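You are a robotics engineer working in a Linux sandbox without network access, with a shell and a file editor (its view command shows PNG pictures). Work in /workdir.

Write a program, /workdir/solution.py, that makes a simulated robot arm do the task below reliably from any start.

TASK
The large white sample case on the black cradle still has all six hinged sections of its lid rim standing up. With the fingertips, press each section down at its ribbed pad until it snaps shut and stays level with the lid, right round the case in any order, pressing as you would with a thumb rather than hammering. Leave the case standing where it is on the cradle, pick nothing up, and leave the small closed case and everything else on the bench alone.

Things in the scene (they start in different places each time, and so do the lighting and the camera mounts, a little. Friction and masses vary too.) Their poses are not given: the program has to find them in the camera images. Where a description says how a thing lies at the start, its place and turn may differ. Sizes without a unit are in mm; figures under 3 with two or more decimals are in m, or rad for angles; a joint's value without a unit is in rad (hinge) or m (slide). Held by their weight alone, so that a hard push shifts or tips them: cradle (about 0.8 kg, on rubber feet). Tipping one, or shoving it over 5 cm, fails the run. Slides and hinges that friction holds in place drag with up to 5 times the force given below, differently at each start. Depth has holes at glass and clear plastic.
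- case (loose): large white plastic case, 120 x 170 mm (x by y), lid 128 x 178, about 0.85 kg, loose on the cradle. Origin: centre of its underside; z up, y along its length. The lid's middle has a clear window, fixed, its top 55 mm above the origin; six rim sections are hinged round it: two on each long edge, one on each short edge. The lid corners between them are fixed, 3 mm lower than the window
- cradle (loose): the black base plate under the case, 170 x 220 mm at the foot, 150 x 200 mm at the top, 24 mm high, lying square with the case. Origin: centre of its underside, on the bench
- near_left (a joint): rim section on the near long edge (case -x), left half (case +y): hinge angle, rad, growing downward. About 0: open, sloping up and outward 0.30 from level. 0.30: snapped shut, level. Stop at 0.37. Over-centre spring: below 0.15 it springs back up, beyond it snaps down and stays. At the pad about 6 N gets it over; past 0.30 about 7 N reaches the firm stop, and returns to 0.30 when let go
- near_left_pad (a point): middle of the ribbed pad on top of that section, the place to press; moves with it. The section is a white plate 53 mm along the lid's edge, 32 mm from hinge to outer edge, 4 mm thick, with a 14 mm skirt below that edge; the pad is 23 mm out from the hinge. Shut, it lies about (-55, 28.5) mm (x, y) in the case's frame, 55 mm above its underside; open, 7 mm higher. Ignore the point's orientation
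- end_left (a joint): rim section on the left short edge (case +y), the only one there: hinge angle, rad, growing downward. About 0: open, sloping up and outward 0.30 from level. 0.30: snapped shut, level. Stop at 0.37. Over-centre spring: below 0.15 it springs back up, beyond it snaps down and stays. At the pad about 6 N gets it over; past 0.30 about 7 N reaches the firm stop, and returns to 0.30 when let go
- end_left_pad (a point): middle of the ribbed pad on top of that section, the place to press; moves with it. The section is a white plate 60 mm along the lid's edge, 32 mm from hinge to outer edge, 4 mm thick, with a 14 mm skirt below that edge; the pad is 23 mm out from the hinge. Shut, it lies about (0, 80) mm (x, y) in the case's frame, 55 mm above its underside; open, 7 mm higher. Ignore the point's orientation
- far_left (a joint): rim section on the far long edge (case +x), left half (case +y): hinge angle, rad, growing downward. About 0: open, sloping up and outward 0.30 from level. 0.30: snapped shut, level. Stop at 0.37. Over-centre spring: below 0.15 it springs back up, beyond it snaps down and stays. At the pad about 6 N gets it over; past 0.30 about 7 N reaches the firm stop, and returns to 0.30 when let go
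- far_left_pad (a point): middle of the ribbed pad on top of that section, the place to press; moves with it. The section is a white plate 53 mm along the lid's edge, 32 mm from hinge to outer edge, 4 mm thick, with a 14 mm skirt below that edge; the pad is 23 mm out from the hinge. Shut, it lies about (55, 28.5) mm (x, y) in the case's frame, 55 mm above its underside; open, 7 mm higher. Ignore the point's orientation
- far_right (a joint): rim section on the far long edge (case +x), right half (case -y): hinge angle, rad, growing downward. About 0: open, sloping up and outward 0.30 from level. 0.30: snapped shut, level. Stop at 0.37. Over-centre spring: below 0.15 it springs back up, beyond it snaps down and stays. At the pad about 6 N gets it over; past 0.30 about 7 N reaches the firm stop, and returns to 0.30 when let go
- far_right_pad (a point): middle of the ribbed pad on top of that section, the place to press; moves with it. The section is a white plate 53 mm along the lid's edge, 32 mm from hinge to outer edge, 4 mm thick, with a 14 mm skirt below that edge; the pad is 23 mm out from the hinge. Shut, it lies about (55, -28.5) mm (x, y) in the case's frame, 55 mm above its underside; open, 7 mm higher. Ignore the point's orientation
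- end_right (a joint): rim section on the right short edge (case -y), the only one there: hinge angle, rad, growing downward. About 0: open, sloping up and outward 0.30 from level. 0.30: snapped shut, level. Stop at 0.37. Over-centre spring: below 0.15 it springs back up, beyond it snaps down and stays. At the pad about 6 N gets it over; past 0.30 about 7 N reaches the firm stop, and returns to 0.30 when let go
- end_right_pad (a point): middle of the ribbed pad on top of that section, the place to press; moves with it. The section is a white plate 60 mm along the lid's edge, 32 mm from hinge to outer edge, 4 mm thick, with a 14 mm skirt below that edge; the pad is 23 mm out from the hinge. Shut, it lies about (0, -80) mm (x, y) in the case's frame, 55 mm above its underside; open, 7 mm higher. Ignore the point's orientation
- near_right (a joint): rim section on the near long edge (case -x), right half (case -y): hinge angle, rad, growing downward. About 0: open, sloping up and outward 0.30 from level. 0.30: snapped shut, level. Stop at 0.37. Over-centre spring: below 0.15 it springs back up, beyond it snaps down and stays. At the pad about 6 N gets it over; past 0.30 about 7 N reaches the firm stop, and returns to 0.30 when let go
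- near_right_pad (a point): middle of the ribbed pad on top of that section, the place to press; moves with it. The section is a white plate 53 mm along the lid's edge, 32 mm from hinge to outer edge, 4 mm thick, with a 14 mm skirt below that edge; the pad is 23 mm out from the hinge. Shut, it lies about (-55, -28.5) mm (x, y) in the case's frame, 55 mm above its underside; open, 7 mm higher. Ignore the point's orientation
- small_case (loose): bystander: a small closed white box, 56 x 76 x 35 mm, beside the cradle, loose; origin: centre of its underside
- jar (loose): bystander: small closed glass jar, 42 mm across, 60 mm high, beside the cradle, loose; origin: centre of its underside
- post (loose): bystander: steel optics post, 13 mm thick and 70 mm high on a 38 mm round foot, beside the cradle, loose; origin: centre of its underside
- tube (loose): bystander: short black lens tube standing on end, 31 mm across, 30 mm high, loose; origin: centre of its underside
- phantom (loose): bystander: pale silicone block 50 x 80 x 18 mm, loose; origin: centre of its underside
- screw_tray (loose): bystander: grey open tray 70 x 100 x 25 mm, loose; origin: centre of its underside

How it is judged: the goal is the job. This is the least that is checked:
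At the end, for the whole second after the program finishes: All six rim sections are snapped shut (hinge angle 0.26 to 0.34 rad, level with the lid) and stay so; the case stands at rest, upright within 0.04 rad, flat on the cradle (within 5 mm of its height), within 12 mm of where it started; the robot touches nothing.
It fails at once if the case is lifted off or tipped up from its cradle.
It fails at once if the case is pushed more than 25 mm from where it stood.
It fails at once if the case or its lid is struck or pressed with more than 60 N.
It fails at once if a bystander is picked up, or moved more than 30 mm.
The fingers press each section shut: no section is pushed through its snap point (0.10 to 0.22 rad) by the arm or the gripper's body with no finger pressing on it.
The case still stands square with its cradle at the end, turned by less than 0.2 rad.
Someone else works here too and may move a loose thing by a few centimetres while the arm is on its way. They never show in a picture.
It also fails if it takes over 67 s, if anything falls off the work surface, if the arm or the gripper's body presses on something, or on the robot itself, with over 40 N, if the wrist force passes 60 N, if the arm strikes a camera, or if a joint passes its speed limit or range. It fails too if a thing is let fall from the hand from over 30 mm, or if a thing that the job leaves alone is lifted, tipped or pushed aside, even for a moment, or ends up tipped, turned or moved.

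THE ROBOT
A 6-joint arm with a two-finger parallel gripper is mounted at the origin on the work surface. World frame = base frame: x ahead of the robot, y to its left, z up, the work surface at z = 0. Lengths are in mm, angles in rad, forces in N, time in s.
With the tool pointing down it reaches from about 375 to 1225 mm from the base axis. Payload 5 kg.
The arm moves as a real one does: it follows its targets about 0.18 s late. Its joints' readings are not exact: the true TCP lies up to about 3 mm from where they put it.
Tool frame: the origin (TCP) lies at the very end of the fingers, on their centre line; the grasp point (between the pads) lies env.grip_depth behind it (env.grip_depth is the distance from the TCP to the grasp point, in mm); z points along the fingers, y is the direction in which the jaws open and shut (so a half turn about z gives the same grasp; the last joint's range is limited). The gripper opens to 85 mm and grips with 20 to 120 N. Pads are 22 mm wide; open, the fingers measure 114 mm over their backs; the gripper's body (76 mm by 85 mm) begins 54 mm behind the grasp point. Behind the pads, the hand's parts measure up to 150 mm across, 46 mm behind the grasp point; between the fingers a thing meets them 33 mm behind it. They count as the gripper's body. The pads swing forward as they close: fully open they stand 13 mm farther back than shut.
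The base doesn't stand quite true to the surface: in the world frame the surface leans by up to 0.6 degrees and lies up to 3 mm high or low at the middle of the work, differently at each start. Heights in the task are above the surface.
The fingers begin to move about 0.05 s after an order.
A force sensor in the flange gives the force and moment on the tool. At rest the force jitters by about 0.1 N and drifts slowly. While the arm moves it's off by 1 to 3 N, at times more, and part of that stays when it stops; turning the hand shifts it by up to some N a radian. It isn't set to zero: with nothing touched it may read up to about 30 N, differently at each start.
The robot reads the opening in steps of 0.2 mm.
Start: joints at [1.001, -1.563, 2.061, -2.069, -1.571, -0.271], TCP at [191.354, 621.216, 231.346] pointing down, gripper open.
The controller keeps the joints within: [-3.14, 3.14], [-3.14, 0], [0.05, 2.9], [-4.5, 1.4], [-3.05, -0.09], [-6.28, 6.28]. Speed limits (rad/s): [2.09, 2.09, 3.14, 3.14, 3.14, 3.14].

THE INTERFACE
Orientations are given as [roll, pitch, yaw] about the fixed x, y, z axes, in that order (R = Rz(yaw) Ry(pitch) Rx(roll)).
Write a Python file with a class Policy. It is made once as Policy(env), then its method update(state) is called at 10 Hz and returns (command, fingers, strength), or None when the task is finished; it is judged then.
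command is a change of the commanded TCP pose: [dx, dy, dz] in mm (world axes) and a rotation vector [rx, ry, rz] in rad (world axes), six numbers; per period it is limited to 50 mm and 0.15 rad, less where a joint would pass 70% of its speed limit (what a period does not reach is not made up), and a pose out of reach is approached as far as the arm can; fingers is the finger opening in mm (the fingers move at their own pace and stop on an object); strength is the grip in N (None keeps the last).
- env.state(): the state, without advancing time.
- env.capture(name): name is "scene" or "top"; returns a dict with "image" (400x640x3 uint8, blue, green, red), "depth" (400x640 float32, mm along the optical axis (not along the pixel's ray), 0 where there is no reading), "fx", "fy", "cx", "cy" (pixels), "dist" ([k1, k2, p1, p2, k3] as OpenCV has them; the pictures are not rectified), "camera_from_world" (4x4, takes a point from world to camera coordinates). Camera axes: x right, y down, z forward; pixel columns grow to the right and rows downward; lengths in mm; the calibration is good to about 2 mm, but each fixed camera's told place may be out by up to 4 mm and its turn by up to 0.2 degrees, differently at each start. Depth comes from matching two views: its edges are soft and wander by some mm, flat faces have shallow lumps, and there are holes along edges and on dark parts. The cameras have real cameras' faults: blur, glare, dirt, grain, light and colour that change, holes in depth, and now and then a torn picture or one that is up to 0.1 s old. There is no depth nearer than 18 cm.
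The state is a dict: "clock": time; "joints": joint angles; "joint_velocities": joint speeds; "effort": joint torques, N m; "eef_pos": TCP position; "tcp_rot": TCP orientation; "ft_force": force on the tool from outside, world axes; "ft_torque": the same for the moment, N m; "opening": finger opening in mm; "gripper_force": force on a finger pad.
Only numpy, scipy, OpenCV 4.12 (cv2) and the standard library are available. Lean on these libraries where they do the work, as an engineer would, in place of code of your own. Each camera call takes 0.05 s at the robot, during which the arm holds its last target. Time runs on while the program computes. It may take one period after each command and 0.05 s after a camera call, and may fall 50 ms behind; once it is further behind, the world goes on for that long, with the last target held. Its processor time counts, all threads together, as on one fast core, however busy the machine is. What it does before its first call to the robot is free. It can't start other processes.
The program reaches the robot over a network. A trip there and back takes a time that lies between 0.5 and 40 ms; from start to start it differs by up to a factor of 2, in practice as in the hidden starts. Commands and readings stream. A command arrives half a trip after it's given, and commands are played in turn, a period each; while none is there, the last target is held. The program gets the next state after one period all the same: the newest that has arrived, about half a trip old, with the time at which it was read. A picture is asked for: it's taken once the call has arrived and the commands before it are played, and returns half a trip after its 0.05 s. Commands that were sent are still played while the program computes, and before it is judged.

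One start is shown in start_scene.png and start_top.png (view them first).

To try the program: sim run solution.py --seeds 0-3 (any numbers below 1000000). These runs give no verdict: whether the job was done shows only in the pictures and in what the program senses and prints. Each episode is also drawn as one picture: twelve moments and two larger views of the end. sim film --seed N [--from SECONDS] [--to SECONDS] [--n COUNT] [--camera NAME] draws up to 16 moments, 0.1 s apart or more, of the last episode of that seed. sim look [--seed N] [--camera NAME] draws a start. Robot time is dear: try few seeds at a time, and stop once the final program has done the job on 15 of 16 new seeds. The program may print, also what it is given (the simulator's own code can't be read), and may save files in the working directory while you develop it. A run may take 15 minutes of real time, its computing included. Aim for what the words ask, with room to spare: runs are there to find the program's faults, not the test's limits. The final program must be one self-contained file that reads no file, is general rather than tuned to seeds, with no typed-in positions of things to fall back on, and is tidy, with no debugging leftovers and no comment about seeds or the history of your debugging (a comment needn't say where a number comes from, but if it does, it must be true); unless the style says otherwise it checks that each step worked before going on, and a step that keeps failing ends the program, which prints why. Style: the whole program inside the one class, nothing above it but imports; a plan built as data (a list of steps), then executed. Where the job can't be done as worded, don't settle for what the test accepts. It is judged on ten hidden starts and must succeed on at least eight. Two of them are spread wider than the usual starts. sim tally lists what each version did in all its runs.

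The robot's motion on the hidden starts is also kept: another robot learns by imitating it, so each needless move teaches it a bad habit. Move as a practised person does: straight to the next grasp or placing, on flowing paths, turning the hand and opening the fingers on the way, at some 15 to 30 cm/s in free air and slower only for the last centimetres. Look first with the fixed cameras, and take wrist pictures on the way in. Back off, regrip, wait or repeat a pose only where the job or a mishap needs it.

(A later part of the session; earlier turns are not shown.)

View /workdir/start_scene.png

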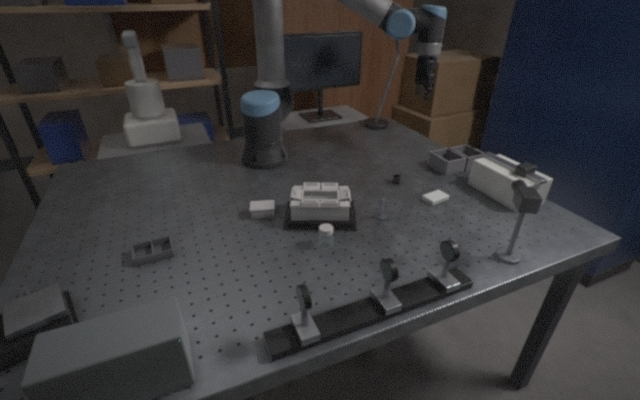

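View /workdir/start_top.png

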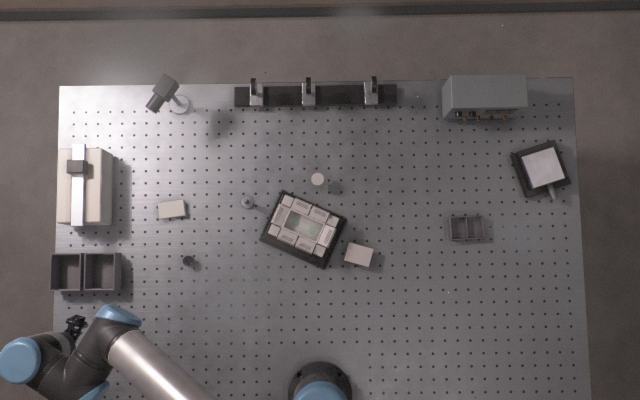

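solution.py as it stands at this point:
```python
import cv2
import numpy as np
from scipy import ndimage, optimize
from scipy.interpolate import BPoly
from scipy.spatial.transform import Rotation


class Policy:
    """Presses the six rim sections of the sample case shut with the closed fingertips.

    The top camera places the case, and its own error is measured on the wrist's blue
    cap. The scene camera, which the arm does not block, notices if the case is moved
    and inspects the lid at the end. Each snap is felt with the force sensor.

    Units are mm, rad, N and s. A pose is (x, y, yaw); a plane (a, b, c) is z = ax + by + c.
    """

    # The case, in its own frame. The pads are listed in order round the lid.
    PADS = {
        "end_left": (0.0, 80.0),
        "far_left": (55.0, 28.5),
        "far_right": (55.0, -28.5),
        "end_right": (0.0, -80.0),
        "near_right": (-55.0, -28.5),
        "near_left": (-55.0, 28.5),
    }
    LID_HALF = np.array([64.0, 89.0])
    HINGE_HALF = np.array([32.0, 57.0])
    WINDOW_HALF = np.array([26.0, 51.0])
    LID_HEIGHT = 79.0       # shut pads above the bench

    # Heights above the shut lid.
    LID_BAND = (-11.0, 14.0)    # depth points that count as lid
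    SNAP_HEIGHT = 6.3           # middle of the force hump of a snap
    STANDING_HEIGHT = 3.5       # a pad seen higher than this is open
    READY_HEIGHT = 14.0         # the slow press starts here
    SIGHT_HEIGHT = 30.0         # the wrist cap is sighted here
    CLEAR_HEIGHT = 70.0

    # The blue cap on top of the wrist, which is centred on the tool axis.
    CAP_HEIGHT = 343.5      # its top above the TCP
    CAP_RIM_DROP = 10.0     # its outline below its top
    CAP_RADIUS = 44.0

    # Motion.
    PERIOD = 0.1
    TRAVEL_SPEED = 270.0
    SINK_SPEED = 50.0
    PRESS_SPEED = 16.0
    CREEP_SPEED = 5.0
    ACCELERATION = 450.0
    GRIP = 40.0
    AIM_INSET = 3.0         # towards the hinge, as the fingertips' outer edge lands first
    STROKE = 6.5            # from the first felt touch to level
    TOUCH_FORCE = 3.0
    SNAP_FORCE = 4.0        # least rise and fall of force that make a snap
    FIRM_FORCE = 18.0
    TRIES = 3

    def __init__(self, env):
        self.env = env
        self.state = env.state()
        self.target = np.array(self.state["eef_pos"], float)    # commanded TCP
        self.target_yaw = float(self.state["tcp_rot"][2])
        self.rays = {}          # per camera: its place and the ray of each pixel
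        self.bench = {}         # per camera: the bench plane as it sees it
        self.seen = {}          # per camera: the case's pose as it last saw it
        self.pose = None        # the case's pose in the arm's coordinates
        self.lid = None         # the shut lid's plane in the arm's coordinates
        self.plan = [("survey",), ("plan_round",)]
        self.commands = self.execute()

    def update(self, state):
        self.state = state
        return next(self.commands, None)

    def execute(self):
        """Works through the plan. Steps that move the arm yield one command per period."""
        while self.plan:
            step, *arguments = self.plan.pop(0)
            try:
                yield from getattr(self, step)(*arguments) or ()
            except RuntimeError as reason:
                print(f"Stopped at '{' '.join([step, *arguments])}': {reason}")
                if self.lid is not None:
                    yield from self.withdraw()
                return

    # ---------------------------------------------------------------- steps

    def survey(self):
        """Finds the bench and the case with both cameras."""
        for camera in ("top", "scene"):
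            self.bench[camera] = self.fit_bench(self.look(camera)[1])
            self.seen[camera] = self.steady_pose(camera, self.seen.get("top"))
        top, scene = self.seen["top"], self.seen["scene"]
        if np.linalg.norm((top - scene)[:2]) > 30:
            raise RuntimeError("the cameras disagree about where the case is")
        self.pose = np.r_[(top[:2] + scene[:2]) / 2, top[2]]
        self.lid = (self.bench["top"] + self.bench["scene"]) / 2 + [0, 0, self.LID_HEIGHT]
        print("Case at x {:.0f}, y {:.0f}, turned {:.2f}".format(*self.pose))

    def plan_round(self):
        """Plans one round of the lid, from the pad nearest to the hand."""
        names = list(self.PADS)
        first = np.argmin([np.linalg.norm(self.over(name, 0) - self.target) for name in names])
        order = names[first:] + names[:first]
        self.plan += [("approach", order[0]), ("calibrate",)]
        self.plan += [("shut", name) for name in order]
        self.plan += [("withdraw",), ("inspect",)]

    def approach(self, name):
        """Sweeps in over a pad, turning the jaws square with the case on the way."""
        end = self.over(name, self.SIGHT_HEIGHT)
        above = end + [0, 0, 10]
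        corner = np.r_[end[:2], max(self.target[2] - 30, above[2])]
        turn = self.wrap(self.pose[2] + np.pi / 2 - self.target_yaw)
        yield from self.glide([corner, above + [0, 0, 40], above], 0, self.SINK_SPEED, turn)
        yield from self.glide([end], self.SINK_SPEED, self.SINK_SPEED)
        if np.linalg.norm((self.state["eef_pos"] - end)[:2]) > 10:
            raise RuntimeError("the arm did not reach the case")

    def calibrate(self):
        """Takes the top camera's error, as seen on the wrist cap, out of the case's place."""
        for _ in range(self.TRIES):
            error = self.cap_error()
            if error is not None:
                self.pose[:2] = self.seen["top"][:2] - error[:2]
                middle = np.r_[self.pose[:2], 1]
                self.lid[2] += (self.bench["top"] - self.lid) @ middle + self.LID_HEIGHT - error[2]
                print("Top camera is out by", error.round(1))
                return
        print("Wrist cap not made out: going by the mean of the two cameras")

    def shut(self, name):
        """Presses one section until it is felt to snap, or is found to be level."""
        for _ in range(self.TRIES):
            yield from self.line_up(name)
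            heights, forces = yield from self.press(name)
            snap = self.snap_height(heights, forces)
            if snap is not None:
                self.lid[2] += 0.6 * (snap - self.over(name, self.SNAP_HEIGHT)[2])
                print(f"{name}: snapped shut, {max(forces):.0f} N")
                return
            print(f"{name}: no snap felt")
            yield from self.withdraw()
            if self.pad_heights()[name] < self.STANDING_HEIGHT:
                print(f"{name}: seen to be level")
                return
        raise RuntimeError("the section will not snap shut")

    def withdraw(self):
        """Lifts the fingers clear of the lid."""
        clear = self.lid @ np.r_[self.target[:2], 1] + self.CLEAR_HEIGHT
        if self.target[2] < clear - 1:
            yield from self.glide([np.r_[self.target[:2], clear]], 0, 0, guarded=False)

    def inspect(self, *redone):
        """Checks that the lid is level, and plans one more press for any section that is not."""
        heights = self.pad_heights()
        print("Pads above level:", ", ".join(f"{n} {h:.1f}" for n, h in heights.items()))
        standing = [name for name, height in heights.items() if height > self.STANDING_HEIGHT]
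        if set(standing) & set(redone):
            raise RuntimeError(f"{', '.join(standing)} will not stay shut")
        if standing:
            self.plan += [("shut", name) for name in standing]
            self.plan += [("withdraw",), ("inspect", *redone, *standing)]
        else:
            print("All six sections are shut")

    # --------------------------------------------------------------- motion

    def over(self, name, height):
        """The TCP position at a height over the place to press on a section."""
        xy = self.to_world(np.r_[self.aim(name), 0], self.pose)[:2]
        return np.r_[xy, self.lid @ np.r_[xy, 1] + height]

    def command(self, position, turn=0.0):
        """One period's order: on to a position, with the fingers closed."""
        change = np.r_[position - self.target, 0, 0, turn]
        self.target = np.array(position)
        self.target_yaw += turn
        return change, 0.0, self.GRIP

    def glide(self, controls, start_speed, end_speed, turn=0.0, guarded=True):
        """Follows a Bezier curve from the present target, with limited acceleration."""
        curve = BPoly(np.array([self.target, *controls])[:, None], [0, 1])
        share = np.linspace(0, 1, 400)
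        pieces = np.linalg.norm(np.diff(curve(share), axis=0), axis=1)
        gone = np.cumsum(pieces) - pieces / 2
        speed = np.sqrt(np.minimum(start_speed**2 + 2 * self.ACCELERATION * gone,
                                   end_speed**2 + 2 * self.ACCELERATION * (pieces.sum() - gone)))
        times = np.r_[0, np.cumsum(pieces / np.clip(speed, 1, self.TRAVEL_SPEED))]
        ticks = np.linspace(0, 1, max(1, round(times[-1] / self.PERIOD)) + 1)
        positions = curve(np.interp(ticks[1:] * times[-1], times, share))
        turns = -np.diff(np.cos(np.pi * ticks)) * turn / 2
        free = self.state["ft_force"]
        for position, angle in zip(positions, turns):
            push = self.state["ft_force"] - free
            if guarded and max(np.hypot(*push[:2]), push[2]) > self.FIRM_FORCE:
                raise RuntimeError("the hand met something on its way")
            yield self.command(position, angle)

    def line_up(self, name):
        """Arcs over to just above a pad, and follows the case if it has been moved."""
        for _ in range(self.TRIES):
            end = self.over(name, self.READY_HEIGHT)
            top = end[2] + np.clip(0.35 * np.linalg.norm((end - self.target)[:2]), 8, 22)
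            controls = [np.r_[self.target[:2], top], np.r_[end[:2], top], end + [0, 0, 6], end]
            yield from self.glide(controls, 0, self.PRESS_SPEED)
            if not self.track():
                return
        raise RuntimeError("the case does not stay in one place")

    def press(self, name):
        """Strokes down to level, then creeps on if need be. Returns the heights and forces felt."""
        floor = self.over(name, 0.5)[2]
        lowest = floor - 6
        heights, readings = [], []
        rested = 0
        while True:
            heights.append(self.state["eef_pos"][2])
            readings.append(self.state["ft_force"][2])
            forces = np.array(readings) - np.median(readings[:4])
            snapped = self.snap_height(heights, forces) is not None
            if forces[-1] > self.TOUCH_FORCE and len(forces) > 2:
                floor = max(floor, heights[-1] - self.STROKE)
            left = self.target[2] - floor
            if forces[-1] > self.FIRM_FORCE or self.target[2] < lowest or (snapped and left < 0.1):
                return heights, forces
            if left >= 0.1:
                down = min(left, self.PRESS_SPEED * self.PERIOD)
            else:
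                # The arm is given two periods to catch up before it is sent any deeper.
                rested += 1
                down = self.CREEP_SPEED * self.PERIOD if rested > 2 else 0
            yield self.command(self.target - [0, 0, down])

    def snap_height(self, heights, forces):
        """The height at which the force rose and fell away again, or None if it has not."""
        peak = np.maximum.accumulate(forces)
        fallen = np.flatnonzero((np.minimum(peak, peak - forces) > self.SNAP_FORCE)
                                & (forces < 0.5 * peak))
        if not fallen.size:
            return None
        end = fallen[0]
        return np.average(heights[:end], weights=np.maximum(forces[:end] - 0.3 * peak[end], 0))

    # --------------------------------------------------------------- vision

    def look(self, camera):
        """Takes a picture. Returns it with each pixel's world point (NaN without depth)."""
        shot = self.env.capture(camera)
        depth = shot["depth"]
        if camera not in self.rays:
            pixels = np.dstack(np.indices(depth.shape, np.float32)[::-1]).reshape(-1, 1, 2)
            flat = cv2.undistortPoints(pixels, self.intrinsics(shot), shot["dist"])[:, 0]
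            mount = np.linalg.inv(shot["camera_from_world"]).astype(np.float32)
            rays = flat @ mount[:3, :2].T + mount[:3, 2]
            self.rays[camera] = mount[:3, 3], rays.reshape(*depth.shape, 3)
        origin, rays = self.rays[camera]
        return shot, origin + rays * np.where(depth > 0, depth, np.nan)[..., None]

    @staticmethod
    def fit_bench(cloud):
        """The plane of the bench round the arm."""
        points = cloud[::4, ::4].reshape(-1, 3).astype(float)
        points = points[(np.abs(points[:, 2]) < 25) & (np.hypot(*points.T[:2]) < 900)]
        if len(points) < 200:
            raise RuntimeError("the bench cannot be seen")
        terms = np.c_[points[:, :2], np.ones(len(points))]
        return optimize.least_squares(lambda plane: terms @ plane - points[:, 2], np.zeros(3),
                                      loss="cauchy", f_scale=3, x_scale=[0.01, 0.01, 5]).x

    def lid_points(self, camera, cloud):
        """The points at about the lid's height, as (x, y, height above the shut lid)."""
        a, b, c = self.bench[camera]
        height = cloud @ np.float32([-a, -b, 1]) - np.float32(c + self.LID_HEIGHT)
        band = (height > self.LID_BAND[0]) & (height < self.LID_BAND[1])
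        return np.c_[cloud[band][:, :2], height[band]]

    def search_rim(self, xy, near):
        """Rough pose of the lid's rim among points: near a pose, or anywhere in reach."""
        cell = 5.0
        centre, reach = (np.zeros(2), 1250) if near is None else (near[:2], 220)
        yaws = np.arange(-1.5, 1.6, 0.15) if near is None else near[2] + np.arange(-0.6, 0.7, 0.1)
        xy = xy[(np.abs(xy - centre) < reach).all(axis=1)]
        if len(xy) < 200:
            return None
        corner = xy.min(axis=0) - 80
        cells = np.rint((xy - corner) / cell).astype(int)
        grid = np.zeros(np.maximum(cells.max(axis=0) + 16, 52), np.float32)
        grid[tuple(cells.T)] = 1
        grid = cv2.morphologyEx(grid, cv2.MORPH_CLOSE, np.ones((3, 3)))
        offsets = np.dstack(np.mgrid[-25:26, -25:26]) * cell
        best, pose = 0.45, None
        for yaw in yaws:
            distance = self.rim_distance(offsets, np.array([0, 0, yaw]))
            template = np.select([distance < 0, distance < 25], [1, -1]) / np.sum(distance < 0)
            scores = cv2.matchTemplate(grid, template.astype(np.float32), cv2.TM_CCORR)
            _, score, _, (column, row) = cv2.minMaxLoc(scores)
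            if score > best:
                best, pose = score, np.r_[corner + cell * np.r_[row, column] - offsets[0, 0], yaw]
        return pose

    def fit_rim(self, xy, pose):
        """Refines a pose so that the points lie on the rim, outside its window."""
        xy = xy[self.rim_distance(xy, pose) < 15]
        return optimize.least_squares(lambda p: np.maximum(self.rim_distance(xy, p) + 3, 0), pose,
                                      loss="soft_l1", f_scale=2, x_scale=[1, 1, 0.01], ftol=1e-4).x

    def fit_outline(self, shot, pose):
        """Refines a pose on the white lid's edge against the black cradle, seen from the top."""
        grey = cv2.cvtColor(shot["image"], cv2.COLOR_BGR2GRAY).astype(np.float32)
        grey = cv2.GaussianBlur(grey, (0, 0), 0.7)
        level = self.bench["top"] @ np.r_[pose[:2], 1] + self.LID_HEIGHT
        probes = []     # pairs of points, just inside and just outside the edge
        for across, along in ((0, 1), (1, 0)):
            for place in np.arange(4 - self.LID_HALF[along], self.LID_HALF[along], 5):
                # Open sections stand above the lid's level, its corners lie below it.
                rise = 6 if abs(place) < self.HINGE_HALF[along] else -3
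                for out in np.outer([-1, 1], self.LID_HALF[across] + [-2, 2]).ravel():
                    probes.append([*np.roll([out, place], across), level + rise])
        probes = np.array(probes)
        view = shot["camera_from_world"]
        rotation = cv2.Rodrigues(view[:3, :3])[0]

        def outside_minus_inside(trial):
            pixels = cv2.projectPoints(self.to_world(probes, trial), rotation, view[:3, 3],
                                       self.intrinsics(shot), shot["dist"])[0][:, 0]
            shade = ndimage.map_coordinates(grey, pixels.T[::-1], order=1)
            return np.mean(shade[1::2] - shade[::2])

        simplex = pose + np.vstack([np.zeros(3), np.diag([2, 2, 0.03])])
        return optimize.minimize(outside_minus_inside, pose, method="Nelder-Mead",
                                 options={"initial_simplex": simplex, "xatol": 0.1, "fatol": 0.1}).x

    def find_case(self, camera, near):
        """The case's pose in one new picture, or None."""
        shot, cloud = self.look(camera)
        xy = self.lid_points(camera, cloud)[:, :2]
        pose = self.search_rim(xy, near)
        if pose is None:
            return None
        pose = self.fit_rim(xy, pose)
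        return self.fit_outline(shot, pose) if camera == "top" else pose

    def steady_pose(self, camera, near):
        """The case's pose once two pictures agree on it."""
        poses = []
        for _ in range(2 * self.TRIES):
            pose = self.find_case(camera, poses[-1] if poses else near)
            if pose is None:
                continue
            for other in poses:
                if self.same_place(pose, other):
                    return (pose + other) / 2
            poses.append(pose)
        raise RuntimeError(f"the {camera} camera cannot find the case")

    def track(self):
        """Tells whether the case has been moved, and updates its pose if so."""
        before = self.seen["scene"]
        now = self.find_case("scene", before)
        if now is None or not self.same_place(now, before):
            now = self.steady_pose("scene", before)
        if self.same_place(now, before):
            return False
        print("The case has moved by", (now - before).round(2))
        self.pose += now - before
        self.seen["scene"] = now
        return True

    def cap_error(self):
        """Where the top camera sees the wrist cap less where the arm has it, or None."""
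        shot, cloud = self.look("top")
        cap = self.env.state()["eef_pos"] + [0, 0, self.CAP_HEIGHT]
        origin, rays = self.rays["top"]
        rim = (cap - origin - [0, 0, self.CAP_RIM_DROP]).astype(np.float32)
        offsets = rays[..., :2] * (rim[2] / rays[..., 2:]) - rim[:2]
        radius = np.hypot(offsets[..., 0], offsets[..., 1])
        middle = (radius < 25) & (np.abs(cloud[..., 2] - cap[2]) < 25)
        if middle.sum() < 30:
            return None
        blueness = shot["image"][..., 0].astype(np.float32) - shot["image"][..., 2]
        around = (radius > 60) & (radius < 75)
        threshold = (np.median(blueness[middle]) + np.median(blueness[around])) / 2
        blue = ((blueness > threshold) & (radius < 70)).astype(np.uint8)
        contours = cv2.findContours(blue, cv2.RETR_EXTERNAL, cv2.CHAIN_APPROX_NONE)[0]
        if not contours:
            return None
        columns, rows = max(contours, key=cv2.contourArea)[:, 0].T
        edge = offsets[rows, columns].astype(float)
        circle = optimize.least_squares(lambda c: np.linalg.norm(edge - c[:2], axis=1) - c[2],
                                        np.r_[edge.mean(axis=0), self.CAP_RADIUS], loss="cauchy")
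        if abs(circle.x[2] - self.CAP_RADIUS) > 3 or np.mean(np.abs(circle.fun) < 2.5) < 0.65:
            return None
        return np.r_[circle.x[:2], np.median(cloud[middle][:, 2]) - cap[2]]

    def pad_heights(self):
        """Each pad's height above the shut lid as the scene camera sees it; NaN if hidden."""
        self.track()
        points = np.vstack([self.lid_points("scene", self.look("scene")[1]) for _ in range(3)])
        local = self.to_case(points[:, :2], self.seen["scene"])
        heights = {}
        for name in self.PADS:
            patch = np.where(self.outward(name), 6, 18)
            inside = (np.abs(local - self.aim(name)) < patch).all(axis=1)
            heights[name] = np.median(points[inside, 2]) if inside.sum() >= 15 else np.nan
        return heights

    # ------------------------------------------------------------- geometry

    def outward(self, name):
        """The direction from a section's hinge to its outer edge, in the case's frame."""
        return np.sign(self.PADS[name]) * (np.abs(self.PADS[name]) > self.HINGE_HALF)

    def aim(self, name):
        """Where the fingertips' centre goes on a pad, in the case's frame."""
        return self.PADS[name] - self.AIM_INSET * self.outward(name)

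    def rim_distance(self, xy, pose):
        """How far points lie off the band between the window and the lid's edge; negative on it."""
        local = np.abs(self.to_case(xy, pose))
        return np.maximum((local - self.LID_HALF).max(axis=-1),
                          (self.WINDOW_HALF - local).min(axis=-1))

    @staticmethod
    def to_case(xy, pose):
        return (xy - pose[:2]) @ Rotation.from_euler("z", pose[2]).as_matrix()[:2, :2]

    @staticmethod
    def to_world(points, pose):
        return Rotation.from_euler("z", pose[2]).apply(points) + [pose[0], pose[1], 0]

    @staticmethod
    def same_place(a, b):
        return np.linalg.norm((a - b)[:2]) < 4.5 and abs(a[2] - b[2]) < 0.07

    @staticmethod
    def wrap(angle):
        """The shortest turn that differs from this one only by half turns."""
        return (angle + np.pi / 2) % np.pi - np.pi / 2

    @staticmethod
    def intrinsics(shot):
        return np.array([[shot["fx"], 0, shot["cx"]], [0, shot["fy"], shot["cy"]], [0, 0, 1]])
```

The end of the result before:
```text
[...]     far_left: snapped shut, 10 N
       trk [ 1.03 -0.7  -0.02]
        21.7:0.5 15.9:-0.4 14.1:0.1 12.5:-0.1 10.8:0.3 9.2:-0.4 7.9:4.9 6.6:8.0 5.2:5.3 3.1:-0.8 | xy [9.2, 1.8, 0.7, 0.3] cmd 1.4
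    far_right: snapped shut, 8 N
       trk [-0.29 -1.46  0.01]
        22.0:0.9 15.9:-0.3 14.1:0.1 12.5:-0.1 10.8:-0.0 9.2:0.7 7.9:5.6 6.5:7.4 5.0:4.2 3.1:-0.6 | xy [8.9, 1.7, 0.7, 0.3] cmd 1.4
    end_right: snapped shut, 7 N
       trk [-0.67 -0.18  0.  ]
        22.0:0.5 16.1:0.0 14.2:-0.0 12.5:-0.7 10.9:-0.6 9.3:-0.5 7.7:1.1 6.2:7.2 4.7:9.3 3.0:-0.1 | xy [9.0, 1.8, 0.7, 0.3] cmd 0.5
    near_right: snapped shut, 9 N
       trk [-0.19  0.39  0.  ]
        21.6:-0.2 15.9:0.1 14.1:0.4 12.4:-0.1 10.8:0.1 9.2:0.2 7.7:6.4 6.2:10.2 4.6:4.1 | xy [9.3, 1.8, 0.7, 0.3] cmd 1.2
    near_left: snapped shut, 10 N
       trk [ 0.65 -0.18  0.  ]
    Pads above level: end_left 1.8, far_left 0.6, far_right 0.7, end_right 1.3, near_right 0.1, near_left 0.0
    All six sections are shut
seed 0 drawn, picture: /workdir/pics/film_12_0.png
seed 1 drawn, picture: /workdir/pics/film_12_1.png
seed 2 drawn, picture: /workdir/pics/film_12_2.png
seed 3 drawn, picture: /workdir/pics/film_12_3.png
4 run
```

```bash
cd /workdir; python3 - <<'E'
s=open('solution.py').read()
def r(a,b):
    global s
    assert s.count(a)==1,a
    s=s.replace(a,b)
r('''        shot, cloud = self.look("top")
        cap = self.env.state()["eef_pos"] + [0, 0, self.CAP_HEIGHT]
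''','''        cap = self.env.state()["eef_pos"] + [0, 0, self.CAP_HEIGHT]
        shot, cloud = self.look("top")
''')
r("SINK_SPEED = 50.0","SINK_SPEED = 30.0")
r("SIGHT_HEIGHT = 30.0","SIGHT_HEIGHT = 26.0")
r("readings[:4]","readings[:3]")
r('''                self.lid[2] += 0.6 * (snap - self.over(name, self.SNAP_HEIGHT)[2])
''','''                self.lid[2] += snap - self.over(name, self.SNAP_HEIGHT)[2]
''')
r("floor = self.over(name, 0.5)[2]","floor = self.over(name, 0)[2]")
r("STROKE = 6.5 ","STROKE = 7.0 ")
open('solution.py','w').write(s)
E
rm data/r_*; cat solution.py tail.py > dev.py; sim run dev.py --seeds 4-9 | grep -v snapped
```

```text
seed 4: ran (17.04 s)
  peaks (forces smoothed over 0.04 s; joint_speed as a share of its limit): {'wrist_N': 11.66, 'joint_speed': 0.28}
  printed:
    Case at x 589, y -67, turned -0.47
    Top camera is out by [-3.7  7.  -7.3]
       trk [0.36 0.42 0.01]
        21.6:0.1 15.9:-0.5 14.1:0.0 12.5:0.9 10.9:1.1 9.3:0.5 7.6:0.7 6.2:8.3 4.7:10.9 2.9:-0.0 | xy [2.7, 0.6, 0.2, 0.1] cmd 0.0
       trk [ 1.34  0.38 -0.  ]
        22.1:0.5 16.0:-0.6 14.1:0.0 12.5:0.1 10.8:-0.0 9.4:4.7 8.0:8.7 6.6:8.6 4.8:-0.6 | xy [8.9, 1.8, 0.7, 0.2] cmd 2.4
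       trk [ 1.04 -2.62 -0.01]
        22.0:-0.5 15.8:0.0 14.0:0.1 12.4:-0.2 10.9:-0.6 9.3:-0.4 7.9:4.1 6.6:7.1 5.2:7.8 3.3:-0.5 | xy [8.9, 1.6, 0.6, 0.2] cmd 0.9
       trk [ 0.68 -0.83  0.02]
        21.6:0.1 15.9:-0.3 14.1:0.0 12.5:0.9 10.8:0.2 9.3:0.5 7.9:5.2 6.6:7.7 5.2:6.2 3.1:-0.0 | xy [9.3, 1.8, 0.7, 0.3] cmd 0.9
       trk [ 0.26 -0.92 -0.01]
        22.0:-0.1 15.9:0.6 14.1:0.0 12.5:-0.0 10.9:-0.3 9.2:-0.2 7.7:4.7 6.3:8.4 5.0:8.3 3.1:0.5 | xy [9.1, 1.7, 0.7, 0.3] cmd 0.7
       trk [-0.07 -1.04  0.  ]
        22.0:0.4 15.9:-0.1 14.1:0.0 12.5:0.6 10.9:0.7 9.2:0.3 7.7:2.9 6.2:10.0 4.7:9.9 2.9:1.2 | xy [9.1, 1.7, 0.7, 0.2] cmd 0.0
       trk [ 0.73 -1.6   0.01]
    Pads above level: end_left 1.0, far_left -0.4, far_right -1.1, end_right 0.2, near_right 0.6, near_left 0.5
    All six sections are shut
seed 5: ran (16.89 s)
  peaks (forces smoothed over 0.04 s; joint_speed as a share of its limit): {'wrist_N': 11.32, 'joint_speed': 0.27}
  printed:
    Case at x 533, y -26, turned -0.24
    Top camera is out by [-2.2  3.3 -4. ]
       trk [ 0.46  0.12 -0.01]
        21.3:-0.9 15.7:0.0 14.0:0.4 12.4:0.2 10.8:-0.2 9.2:-0.3 7.6:-0.8 6.1:3.0 4.7:7.3 3.3:7.5 1.7:-0.0 | xy [0.2, 0.0, 0.0, 0.0] cmd 0.0
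       trk [ 0.57 -0.84 -0.02]
        22.0:0.0 15.9:-0.4 14.1:0.1 12.5:0.2 10.9:-0.6 9.2:0.6 7.8:4.8 6.5:6.6 5.1:5.3 3.1:-0.3 | xy [8.8, 1.8, 0.7, 0.2] cmd 0.8
       trk [ 0.48 -0.2   0.02]
        21.6:0.1 15.9:-0.0 14.1:0.0 12.5:0.0 10.8:-0.6 9.2:0.0 7.8:4.5 6.5:7.4 5.1:7.3 3.1:-0.3 | xy [9.3, 1.8, 0.7, 0.2] cmd 0.8
       trk [-0.11 -0.95  0.02]
        22.0:0.1 15.9:-0.2 14.1:0.0 12.5:0.2 10.8:-0.4 9.2:0.3 7.7:4.3 6.4:8.4 5.0:9.2 3.2:0.8 | xy [9.0, 1.7, 0.7, 0.3] cmd 0.7
       trk [-0.72  0.26  0.02]
        21.9:0.1 15.9:-0.5 14.1:0.0 12.5:-0.9 10.8:-0.6 9.2:-0.0 7.6:3.4 6.2:8.6 4.7:9.1 3.0:-0.6 | xy [9.0, 1.7, 0.7, 0.3] cmd 0.6
       trk [0.34 0.75 0.01]
        21.6:0.6 15.9:0.0 14.1:-0.1 12.4:0.0 10.8:0.6 9.2:0.3 7.7:7.9 6.3:9.5 4.6:-0.9 2.9:-0.3 | xy [9.4, 1.8, 0.7, 0.3] cmd 0.7
       trk [1.17 0.36 0.03]
    Pads above level: end_left -0.3, far_left -1.1, far_right -0.8, end_right 1.1, near_right 0.1, near_left 1.4
    All six sections are shut
seed 6: ran (16.5 s)
  peaks (forces smoothed over 0.04 s; joint_speed as a share of its limit): {'wrist_N': 10.56, 'joint_speed': 0.26}
  printed:
    Case at x 514, y 64, turned -0.14
    Top camera is out by [-4.6  1.1  3.2]
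       trk [ 0.2  -1.05  0.  ]
        22.0:0.0 15.8:-0.2 14.0:0.2 12.3:0.0 10.7:0.4 9.1:-0.3 7.5:-0.5 5.9:0.7 4.5:6.3 3.1:9.2 1.9:7.1 0.8:-0.0 | xy [1.0, 0.2, 0.1, 0.0] cmd 0.0
       trk [ 0.55 -0.57 -0.02]
        22.4:0.0 16.2:-0.7 14.1:0.3 12.4:-0.3 10.7:0.5 9.1:-0.5 7.7:4.2 6.4:6.9 5.0:6.3 3.0:-0.5 | xy [10.6, 2.3, 0.9, 0.3] cmd 0.7
       trk [ 0.66 -1.7  -0.03]
        21.3:0.0 15.9:-0.2 14.0:0.3 12.3:0.7 10.7:0.0 9.1:1.7 7.8:4.4 6.5:7.9 5.0:6.1 2.9:0.3 | xy [8.7, 1.8, 0.7, 0.3] cmd 0.8
       trk [-0.29 -0.73 -0.  ]
        21.6:0.0 15.9:0.5 14.0:-0.0 12.3:0.6 10.7:0.4 9.1:0.2 7.7:7.1 6.3:10.0 4.8:6.2 2.8:0.5 | xy [8.4, 1.7, 0.7, 0.2] cmd 0.7
       trk [ 0.09  0.58 -0.03]
        21.6:0.0 15.8:0.0 14.0:-0.4 12.3:0.5 10.7:0.5 9.1:-0.1 7.5:3.3 6.0:8.4 4.5:6.5 2.8:0.2 | xy [8.4, 1.6, 0.6, 0.2] cmd 0.5
       trk [ 1.01 -0.15 -0.01]
        21.3:0.8 15.8:0.0 14.0:-0.1 12.3:-0.2 10.7:0.6 9.1:0.5 7.6:7.2 6.1:10.2 4.4:0.0 2.7:-0.1 | xy [8.8, 1.7, 0.6, 0.2] cmd 0.6
       trk [ 1.16  1.43 -0.  ]
    Pads above level: end_left 1.1, far_left -0.4, far_right 0.1, end_right -1.6, near_right -2.3, near_left 1.0
    All six sections are shut
seed 7: ran (16.62 s)
  peaks (forces smoothed over 0.04 s; joint_speed as a share of its limit): {'wrist_N': 11.48, 'joint_speed': 0.26}
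  printed:
    Case at x 509, y 178, turned -0.30
    Top camera is out by [-1.5 -0.8 -4.3]
       trk [-0.56 -0.04  0.01]
        19.9:0.2 15.4:0.0 13.8:-0.6 12.3:-0.6 10.7:0.3 9.1:-0.2 7.5:0.2 5.9:-0.3 4.3:0.7 2.7:3.2 1.5:8.5 0.8:9.8 0.4:10.2 0.1:10.0 -0.4:6.9 -1.0:1.2 | xy [1.2, 0.3, 0.1, 0.0] cmd -2.0
       trk [ 1.17 -0.36 -0.02]
        21.8:0.3 16.0:0.0 14.0:-0.1 12.4:1.1 10.7:1.5 9.3:6.4 7.9:8.7 6.5:6.0 4.5:0.2 | xy [8.1, 1.8, 0.7, 0.3] cmd 2.3
       trk [ 0.43 -0.17 -0.01]
        21.6:-0.1 15.9:0.0 14.0:0.4 12.3:-0.5 10.7:-1.2 9.1:-0.7 7.7:3.2 6.4:7.2 5.0:9.0 3.3:0.1 | xy [8.4, 1.7, 0.7, 0.2] cmd 0.7
       trk [ 1.19 -1.1   0.01]
        21.4:-0.2 15.9:0.7 14.0:0.0 12.3:0.3 10.7:0.5 9.1:1.6 7.8:4.9 6.5:6.9 5.0:4.5 2.9:-0.2 | xy [8.6, 1.8, 0.7, 0.2] cmd 0.8
       trk [-0.67 -1.55 -0.02]
        21.7:0.0 15.8:-0.9 14.0:0.4 12.3:-0.4 10.7:-0.9 9.1:-0.5 7.5:1.8 6.1:7.4 4.7:7.7 2.9:-0.3 | xy [8.4, 1.6, 0.6, 0.2] cmd 0.0
       trk [ 0.32  0.39 -0.03]
        21.6:-0.5 15.7:0.0 14.0:0.7 12.3:-0.2 10.7:-0.2 9.1:0.7 7.6:6.8 6.1:10.2 4.4:-0.5 2.8:0.2 | xy [8.4, 1.6, 0.6, 0.2] cmd 0.6
       trk [ 2.14  1.35 -0.01]
    Pads above level: end_left -1.0, far_left 1.0, far_right -0.2, end_right 0.1, near_right 2.6, near_left -3.6
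    All six sections are shut
seed 8: ran (16.47 s)
  peaks (forces smoothed over 0.04 s; joint_speed as a share of its limit): {'wrist_N': 10.54, 'joint_speed': 0.26}
  printed:
    Case at x 599, y 182, turned 0.31
    Top camera is out by [-4.3 -2.6  0.4]
       trk [-0.23  0.38  0.01]
        20.3:0.3 15.5:0.0 13.9:-0.1 12.4:0.1 10.8:-0.5 9.2:-0.3 7.6:-0.4 6.0:0.2 4.6:5.9 3.2:8.7 1.9:6.5 0.8:-0.3 | xy [0.9, 0.2, 0.1, 0.0] cmd 0.0
       trk [ 0.77 -2.   -0.  ]
        22.1:-0.9 16.1:0.0 14.2:0.5 12.5:0.2 10.8:-0.2 9.2:-0.0 7.7:3.2 6.5:6.5 5.1:7.5 3.3:-0.8 | xy [8.7, 1.9, 0.7, 0.3] cmd 0.7
       trk [-0.06 -2.41  0.02]
        21.6:1.2 15.9:-0.3 14.1:0.0 12.4:-0.1 10.8:0.3 9.2:0.6 7.8:4.3 6.6:7.1 5.2:7.0 3.1:-0.6 | xy [9.2, 1.8, 0.7, 0.2] cmd 0.8
       trk [-0.14 -1.46  0.  ]
        21.9:0.0 15.9:-0.4 14.1:0.5 12.4:0.8 10.8:0.4 9.2:0.1 7.8:5.5 6.5:8.9 5.1:8.2 3.1:0.0 | xy [9.0, 1.7, 0.7, 0.3] cmd 0.8
       trk [-0.88 -0.18  0.  ]
        21.9:1.2 16.1:-0.2 14.2:0.0 12.5:0.1 10.8:1.0 9.2:0.9 7.7:6.5 6.3:10.1 4.8:7.2 2.9:1.0 | xy [9.0, 1.8, 0.7, 0.3] cmd 0.7
       trk [ 0.46 -0.18  0.01]
        21.6:0.0 15.9:-0.5 14.1:0.3 12.4:0.9 10.8:1.0 9.2:1.9 7.7:7.6 6.3:9.7 4.6:2.1 2.9:0.6 | xy [9.4, 1.8, 0.7, 0.3] cmd 0.7
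       trk [1.07 1.05 0.02]
    Pads above level: end_left -1.4, far_left -1.5, far_right 1.3, end_right 1.4, near_right -0.3, near_left 2.3
    All six sections are shut
seed 9: ran (16.68 s)
  peaks (forces smoothed over 0.04 s; joint_speed as a share of its limit): {'wrist_N': 10.09, 'joint_speed': 0.31}
  printed:
    Case at x 505, y -98, turned 0.30
    Top camera is out by [3.8 5.1 2. ]
       trk [-0.96  0.07 -0.01]
        21.8:0.0 16.1:0.6 14.0:-0.0 12.3:1.0 10.6:0.6 9.0:0.4 7.4:0.4 5.9:6.6 4.4:8.1 2.8:0.1 | xy [2.3, 0.6, 0.2, 0.1] cmd 0.0
       trk [-0.23 -2.2   0.  ]
        21.5:0.1 16.0:-0.7 14.0:0.0 12.2:0.0 10.6:0.1 9.0:1.9 7.7:5.6 6.3:8.3 4.7:1.8 2.7:0.2 | xy [7.6, 1.8, 0.7, 0.3] cmd 0.7
       trk [ 0.42 -0.89 -0.01]
        21.1:-0.6 15.7:0.1 13.9:0.0 12.2:0.6 10.6:0.5 9.0:2.0 7.6:6.5 6.3:9.2 4.8:6.0 2.8:0.6 | xy [8.1, 1.7, 0.7, 0.3] cmd 0.6
       trk [ 0.38 -2.24  0.01]
        21.3:0.0 15.9:1.0 14.0:-0.3 12.2:-0.1 10.6:0.5 9.0:2.0 7.7:5.4 6.3:8.5 4.9:5.7 2.8:-0.7 | xy [7.9, 1.8, 0.7, 0.3] cmd 0.7
       trk [-1.43 -0.62 -0.02]
        21.4:0.0 15.9:-0.5 14.0:0.3 12.3:0.2 10.6:0.5 9.0:0.6 7.4:2.7 5.9:8.5 4.5:9.9 2.7:0.5 | xy [7.9, 1.7, 0.7, 0.3] cmd 0.0
       trk [ 0.15 -0.58 -0.  ]
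        21.0:1.2 15.7:-0.2 13.9:0.0 12.2:-0.1 10.6:0.2 9.0:0.1 7.5:7.5 6.0:10.3 4.3:-0.2 2.7:-0.3 | xy [8.1, 1.6, 0.6, 0.2] cmd 0.5
       trk [ 0.79 -1.27  0.  ]
    Pads above level: end_left -0.0, far_left -0.4, far_right -1.2, end_right 1.0, near_right 0.0, near_left 1.8
    All six sections are shut
seed 4 drawn, picture: /workdir/pics/film_18_4.png
seed 5 drawn, picture: /workdir/pics/film_18_5.png
seed 6 drawn, picture: /workdir/pics/film_18_6.png
seed 7 drawn, picture: /workdir/pics/film_18_7.png
seed 8 drawn, picture: /workdir/pics/film_18_8.png
seed 9 drawn, picture: /workdir/pics/film_18_9.png
6 run
```

```bash
cd /workdir; sed -i 's/CAP_HEIGHT = 343.5 /CAP_HEIGHT = 342.5 /; s/lowest = floor - 6/lowest = floor - 7/' solution.py
cat > v4.py <<'E'
import pickle,glob,numpy as np
np.set_printoptions(linewidth=180,suppress=True)
log=pickle.load(open(sorted(glob.glob('data/r_*'))[0],'rb'))[0]
t=np.array([l[0]['clock'] for l in log]);p=np.array([l[0]['eef_pos'] for l in log])
print(t[:3]);print((np.linalg.norm(np.diff(p,axis=0),axis=1)/np.diff(t)).round().astype(int));print(p[:,2].round().astype(int))
E
python3 v4.py
cat > fault.py <<'E'

B2=Policy
class Policy(B2):
    off={'far_left':(25,0),'end_right':(0,32)}; skipped=False; cur=np.zeros(2)
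    def survey(s):
        super().survey();d=np.array([28,-25,.2]);s.pose+=d
        for c in s.seen:s.seen[c]=s.seen[c]+d
    def aim(s,n): return super().aim(n)+s.cur
    def line_up(s,n):
        s.cur=np.array(s.off.pop(n,(0,0)));yield from super().line_up(n)
    def press(s,n):
        r=yield from super().press(n);s.cur=np.zeros(2);return r
    def shut(s,n):
        if n=='near_right' and not s.skipped: s.skipped=True;return
        yield from super().shut(n)
E
cat solution.py tail.py fault.py > dev2.py; sim run dev2.py --seeds 10-11
```

```text
[0.     0.5083 0.6083]
[  1  26  60 101 144 190 230 255 266 270 272 272 273 273 273 272 272 272 272 272 272 272 272 272 272 272 272 269 252 217 172 127  88  65  44  30  43  36  21  18  17  16  16  15
  15  16  13   6  36  72 108 141 148 128  94  48  23  18  16  16  14  14  16  20  10  10  40  76 113 134 126  94  48  21  17  16  16  14  14  15  21  11   9  38  73 109 141 148
 129  95  49  22  18  16  16  14  14  15  22  10   9  38  72 109 140 148 129  96  49  23  17  17  16  16  15  14  18  13   8  39  75 111 133 124  95  48  21  17  16  16  15  15
  17  17  10   8  38  75 112 132 123  94]
[231 231 231 231 231 230 229 228 227 226 224 223 221 220 218 216 214 212 210 207 205 202 199 196 192 188 184 178 172 163 153 142 131 123 117 109 106 102  96  94  92  91  89  88
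  86  85  83  82  82  86  92  98 103 105 104 100  95  93  91  89  88  86  85  83  81  80  81  85  91  98 102 103 100  95  93  91  90  88  87  85  84  82  81  82  85  91  98 103
 105 104 101  95  93  92  90  88  87  86  84  82  81  82  86  92  99 104 106 105 101  96  94  92  90  89  87  86  84  82  81  82  86  92  98 102 103 100  94  92  91  89  88  86
  85  83  81  80  81  85  92 103 117 129 138]
seed 10: ran (27.07 s, 0.07 s of it while the program computed)
  peaks (forces smoothed over 0.04 s; joint_speed as a share of its limit): {'wrist_N': 29.22, 'joint_speed': 0.25}
  printed:
    Case at x 632, y 21, turned -0.39
    Top camera is out by [-2.3  5.5 -3.5]
       trk [-28.19  24.73  -0.2 ]
       trk [-28.    24.92  -0.2 ]
       trk [-27.94  24.41  -0.21]
    The case has moved by [-27.97  24.66  -0.2 ]
       trk [-0.24 -0.38  0.01]
        20.7:0.1 15.8:-0.6 14.1:0.0 12.4:0.4 10.8:0.2 9.3:-0.1 7.6:0.7 6.2:5.4 4.7:8.4 3.1:-0.6 | xy [9.9, 1.9, 0.8, 0.3] cmd 0.0
    near_left: snapped shut, 8 N
       trk [ 0.54 -0.09 -0.01]
        22.2:-0.9 16.0:0.0 14.1:0.4 12.5:0.4 10.9:-0.5 9.3:2.6 8.0:6.1 6.6:7.9 5.1:3.0 3.0:-0.6 | xy [8.8, 1.8, 0.7, 0.3] cmd 1.0
    end_left: snapped shut, 8 N
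       trk [ 1.02 -1.04 -0.03]
        22.4:0.4 15.9:0.0 14.1:-0.8 12.5:-0.1 10.9:0.0 9.2:-0.1 7.7:0.7 6.0:1.0 4.5:0.9 2.9:0.9 1.5:0.7 0.6:0.6 0.2:0.6 -0.1:0.9 -0.5:0.3 -1.0:0.0 -1.5:0.1 -2.0:1.5 -2.5:1.4 -3.0:1.7 -3.5:1.4 -4.0:0.8 -4.5:0.7 -5.0:0.5 -5.5:0.9 -6.0:1.0 -6.4:1.3 | xy [11.7, 2.2, 0.8, 0.3] cmd -7.5
    far_left: no snap felt
       trk [ 0.77 -0.96 -0.  ]
       trk [ 0.44 -0.38 -0.03]
        25.7:0.0 16.4:-0.2 14.3:0.0 12.5:0.2 10.9:-0.6 9.3:-0.5 7.8:2.6 6.6:6.1 5.2:7.2 3.5:-0.1 | xy [7.5, 1.4, 0.5, 0.2] cmd 0.0
    far_left: snapped shut, 7 N
       trk [ 0.52 -0.69  0.02]
        21.6:-0.5 15.9:0.1 14.1:0.0 12.5:-0.1 10.9:-0.3 9.3:0.5 7.9:5.3 6.6:7.7 5.3:6.2 3.1:-0.6 | xy [9.3, 1.8, 0.7, 0.3] cmd 0.9
    far_right: snapped shut, 8 N
       trk [-0.18 -0.26 -0.01]
        21.4:0.0 15.9:-0.1 14.1:0.0 12.5:-0.9 10.9:-1.0 9.3:-0.3 7.6:-0.8 6.0:-0.7 4.5:-0.1 2.9:-0.4 1.5:-0.6 0.6:-0.3 0.3:4.0 0.2:10.6 0.1:17.0 -0.0:24.2 | xy [9.1, 1.7, 0.7, 0.3] cmd -2.0
    end_right: no snap felt
       trk [ 0.12 -0.09 -0.01]
       trk [-0.19 -1.43 -0.  ]
        26.0:0.4 16.7:-0.0 14.4:0.0 12.6:-0.0 10.9:0.3 9.3:1.1 7.7:4.5 6.3:7.8 4.9:7.4 3.1:-0.5 | xy [8.8, 1.8, 0.7, 0.3] cmd 0.7
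    end_right: snapped shut, 8 N
       trk [0.15 0.47 0.  ]
    Pads above level: end_left 1.9, far_left 0.2, far_right 1.4, end_right 2.0, near_right 4.7, near_left 1.3
       trk [-0.16  0.78  0.01]
        24.1:1.3 16.3:0.0 14.3:-0.1 12.5:0.8 10.9:1.3 9.3:0.6 7.7:5.2 6.3:9.9 4.7:6.6 2.9:0.9 | xy [8.9, 1.7, 0.7, 0.3] cmd 0.7
    near_right: snapped shut, 10 N
       trk [0.78 0.56 0.01]
    Pads above level: end_left 1.0, far_left 0.5, far_right 1.1, end_right 1.8, near_right -1.7, near_left 1.1
    All six sections are shut
seed 11: ran (25.99 s)
  peaks (forces smoothed over 0.04 s; joint_speed as a share of its limit): {'wrist_N': 25.79, 'joint_speed': 0.27}
  printed:
    Case at x 509, y 104, turned -0.51
    Top camera is out by [-7.3  1.6  3.4]
       trk [-28.17  24.37  -0.18]
       trk [-28.49  25.09  -0.17]
       trk [-27.22  25.37  -0.19]
    The case has moved by [-27.85  25.23  -0.18]
       trk [ 0.05 -0.39 -0.02]
        20.1:0.1 15.5:-0.9 13.8:0.0 12.2:-0.6 10.6:0.1 9.0:-0.1 7.4:0.0 5.8:4.4 4.4:7.8 2.8:4.7 1.3:-0.4 | xy [8.4, 1.7, 0.7, 0.3] cmd 0.0
    near_left: snapped shut, 8 N
       trk [ 0.93 -0.64 -0.02]
        21.5:0.9 15.9:-0.1 13.9:0.0 12.2:0.6 10.6:1.2 9.0:3.8 7.7:7.2 6.3:9.0 4.6:0.9 | xy [7.6, 1.8, 0.7, 0.3] cmd 2.0
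    end_left: snapped shut, 9 N
       trk [ 0.5  -0.93 -0.03]
        21.7:0.0 15.8:-0.6 13.9:0.3 12.2:0.2 10.6:0.8 9.0:0.4 7.3:0.5 5.8:0.5 4.1:1.1 2.6:0.9 1.2:0.9 0.5:0.5 0.1:0.6 -0.2:0.8 -0.6:1.3 -1.1:1.3 -1.6:1.5 -2.0:2.2 -2.5:3.0 -2.9:3.6 -3.3:3.6 -3.8:4.2 -4.2:4.6 -4.6:4.9 -5.1:5.2 -5.5:6.0 -6.1:4.7 | xy [10.3, 2.1, 0.8, 0.3] cmd -7.5
    far_left: no snap felt
       trk [ 0.24 -0.88 -0.04]
       trk [ 0.08 -0.43 -0.02]
        24.6:0.0 16.4:-0.1 14.1:0.4 12.3:0.7 10.6:0.6 9.0:0.3 7.5:4.5 6.2:8.1 4.8:8.0 2.9:0.1 | xy [6.7, 1.4, 0.5, 0.2] cmd 0.5
    far_left: snapped shut, 8 N
       trk [-0.12 -0.66  0.03]
        21.0:-0.3 15.8:0.4 13.9:0.0 12.2:0.5 10.6:-0.3 9.0:2.3 7.7:5.4 6.4:7.5 4.8:3.2 2.7:-0.5 | xy [8.1, 1.8, 0.7, 0.2] cmd 0.7
    far_right: snapped shut, 7 N
       trk [-0.24 -0.62  0.03]
        20.8:0.1 15.6:0.0 13.8:-0.3 12.2:0.8 10.6:-0.5 9.0:0.2 7.4:-0.3 5.8:-0.1 4.1:-0.3 2.6:-0.4 1.2:-0.4 0.5:-1.0 0.1:-1.0 -0.2:1.6 -0.4:13.4 -0.5:22.3 | xy [7.9, 1.6, 0.6, 0.2] cmd -2.0
    end_right: no snap felt
       trk [-0.88 -0.    0.  ]
       trk [-0.58 -0.15 -0.01]
        24.7:0.4 16.4:-0.3 14.1:0.0 12.3:0.7 10.6:-0.1 9.0:0.4 7.5:4.4 6.0:7.7 4.5:7.7 2.7:0.1 | xy [7.7, 1.6, 0.6, 0.2] cmd 0.5
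    end_right: snapped shut, 8 N
       trk [-0.07  0.37  0.01]
    Pads above level: end_left -0.3, far_left -2.4, far_right 0.8, end_right 1.4, near_right 4.4, near_left -1.8
       trk [-0.48 -0.2   0.02]
        23.2:-0.4 16.1:0.4 14.0:0.0 12.2:0.8 10.6:-0.1 9.0:0.4 7.4:4.6 5.9:9.0 4.4:6.2 2.7:-0.0 | xy [7.9, 1.6, 0.6, 0.2] cmd 0.4
    near_right: snapped shut, 9 N
       trk [-0.4   0.65  0.02]
    Pads above level: end_left -0.2, far_left -1.5, far_right 0.7, end_right 2.2, near_right -0.5, near_left -1.4
    All six sections are shut
seed 10 drawn, picture: /workdir/pics/film_20_10.png
seed 11 drawn, picture: /workdir/pics/film_20_11.png
2 run
```

```bash
cd /workdir; python3 - <<'E'
s=open('solution.py').read()
def r(a,b):
    global s
    assert s.count(a)==1,a
    s=s.replace(a,b)
r('''            if snap is not None:
                self.lid[2] += snap - self.over(name, self.SNAP_HEIGHT)[2]
''','''            expected = self.over(name, self.SNAP_HEIGHT)[2]
            if snap is not None and abs(snap - expected) < self.HEIGHT_DOUBT:
                self.lid[2] += snap - expected
''')
r("lowest = floor - 7","lowest = floor - self.HEIGHT_DOUBT")
r('''    CLEAR_HEIGHT = 70.0
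''','''    CLEAR_HEIGHT = 70.0         # the fingers withdraw to here
    HEIGHT_DOUBT = 7.0          # how far the lid may lie from its estimated height
''')
r('''error.round(1))
                return
        print("Wrist cap not made out: going by the mean of the two cameras")
''','''error.round(1))
                break
        else:
            print("Wrist cap not made out: going by the mean of the two cameras")
        self.track()
''')
r('''"""Takes the top camera's error, as seen on the wrist cap, out of the case's place."""''','''"""Corrects the case's pose for the top camera's error and for any move since the survey."""''')
open('solution.py','w').write(s)
E
sim run solution.py --seeds 100-107
```

```text
seed 100: ran (16.67 s)
  peaks (forces smoothed over 0.04 s; joint_speed as a share of its limit): {'wrist_N': 10.46, 'joint_speed': 0.26}
  printed:
    Case at x 600, y 26, turned -0.50
    Top camera is out by [-4.9 -3.5 -2.2]
    near_left: snapped shut, 11 N
    end_left: snapped shut, 8 N
    far_left: snapped shut, 9 N
    far_right: snapped shut, 7 N
    end_right: snapped shut, 10 N
    near_right: snapped shut, 10 N
    Pads above level: end_left 2.1, far_left -1.2, far_right -0.7, end_right 0.6, near_right 0.2, near_left 0.3
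    All six sections are shut
seed 101: ran (17.02 s)
  peaks (forces smoothed over 0.04 s; joint_speed as a share of its limit): {'wrist_N': 10.78, 'joint_speed': 0.28}
  printed:
    Case at x 583, y -118, turned 0.10
    Top camera is out by [-1.5  4.   1.1]
    end_left: snapped shut, 10 N
    far_left: snapped shut, 8 N
    far_right: snapped shut, 8 N
    end_right: snapped shut, 7 N
    near_right: snapped shut, 9 N
    near_left: snapped shut, 10 N
    Pads above level: end_left 2.4, far_left -0.1, far_right 0.2, end_right -0.4, near_right -1.5, near_left -1.4
    All six sections are shut
seed 102: ran (17.05 s)
  peaks (forces smoothed over 0.04 s; joint_speed as a share of its limit): {'wrist_N': 10.22, 'joint_speed': 0.26}
  printed:
    Case at x 626, y -19, turned -0.22
    Top camera is out by [1.1 7.4 2.9]
    near_left: snapped shut, 9 N
    end_left: snapped shut, 9 N
    far_left: snapped shut, 10 N
    far_right: snapped shut, 10 N
    end_right: snapped shut, 8 N
    near_right: snapped shut, 8 N
    Pads above level: end_left 0.6, far_left -0.1, far_right 0.5, end_right -1.6, near_right 1.5, near_left -0.5
    All six sections are shut
seed 103: ran (17.05 s)
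  peaks (forces smoothed over 0.04 s; joint_speed as a share of its limit): {'wrist_N': 12.15, 'joint_speed': 0.29}
  printed:
    Case at x 588, y -108, turned 0.40
    Top camera is out by [-1.4 12.2 -4.2]
    end_left: snapped shut, 9 N
    far_left: snapped shut, 8 N
    far_right: snapped shut, 9 N
    end_right: snapped shut, 7 N
    near_right: snapped shut, 11 N
    near_left: snapped shut, 11 N
    Pads above level: end_left -2.3, far_left 1.1, far_right -1.0, end_right 0.1, near_right 0.6, near_left 1.4
    All six sections are shut
seed 104: ran (16.77 s)
  peaks (forces smoothed over 0.04 s; joint_speed as a share of its limit): {'wrist_N': 11.41, 'joint_speed': 0.28}
  printed:
    Case at x 525, y 20, turned -0.41
    Top camera is out by [-6.7  3.8 -4.9]
    near_left: snapped shut, 10 N
    end_left: snapped shut, 9 N
    far_left: snapped shut, 7 N
    far_right: snapped shut, 8 N
    end_right: snapped shut, 8 N
    near_right: snapped shut, 10 N
    Pads above level: end_left 0.4, far_left 0.2, far_right 0.5, end_right 0.9, near_right -1.5, near_left 1.0
    All six sections are shut
seed 105: ran (16.93 s)
  peaks (forces smoothed over 0.04 s; joint_speed as a share of its limit): {'wrist_N': 11.69, 'joint_speed': 0.24}
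  printed:
    Case at x 607, y 28, turned 0.00
    Top camera is out by [-0.1  7.8  2.6]
    end_left: snapped shut, 9 N
    far_left: snapped shut, 8 N
    far_right: snapped shut, 7 N
    end_right: snapped shut, 9 N
    near_right: snapped shut, 8 N
    near_left: snapped shut, 11 N
    Pads above level: end_left -0.2, far_left 0.2, far_right 0.3, end_right 0.6, near_right -1.4, near_left -1.6
    All six sections are shut
seed 106: ran (16.66 s)
  peaks (forces smoothed over 0.04 s; joint_speed as a share of its limit): {'wrist_N': 10.94, 'joint_speed': 0.27}
  printed:
    Case at x 547, y -5, turned -0.04
    Top camera is out by [-1.4  0.1  2.8]
    end_left: snapped shut, 8 N
    far_left: snapped shut, 8 N
    far_right: snapped shut, 8 N
    end_right: snapped shut, 8 N
    near_right: snapped shut, 9 N
    near_left: snapped shut, 10 N
    Pads above level: end_left 1.1, far_left 0.1, far_right -0.8, end_right 0.0, near_right -0.0, near_left 0.0
    All six sections are shut
seed 107: ran (16.86 s)
  peaks (forces smoothed over 0.04 s; joint_speed as a share of its limit): {'wrist_N': 10.23, 'joint_speed': 0.29}
  printed:
    Case at x 556, y -91, turned 0.26
    Top camera is out by [-4.4 -1.1  1.6]
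    end_left: snapped shut, 11 N
    far_left: snapped shut, 9 N
    far_right: snapped shut, 7 N
    end_right: snapped shut, 8 N
    near_right: snapped shut, 9 N
    near_left: snapped shut, 10 N
    Pads above level: end_left 0.7, far_left -0.1, far_right 0.6, end_right 1.1, near_right 0.5, near_left -0.8
    All six sections are shut
seed 100 drawn, picture: /workdir/pics/film_28_100.png
seed 101 drawn, picture: /workdir/pics/film_28_101.png
seed 102 drawn, picture: /workdir/pics/film_28_102.png
seed 103 drawn, picture: /workdir/pics/film_28_103.png
seed 104 drawn, picture: /workdir/pics/film_28_104.png
seed 105 drawn, picture: /workdir/pics/film_28_105.png
seed 106 drawn, picture: /workdir/pics/film_28_106.png
seed 107 drawn, picture: /workdir/pics/film_28_107.png
8 run
```

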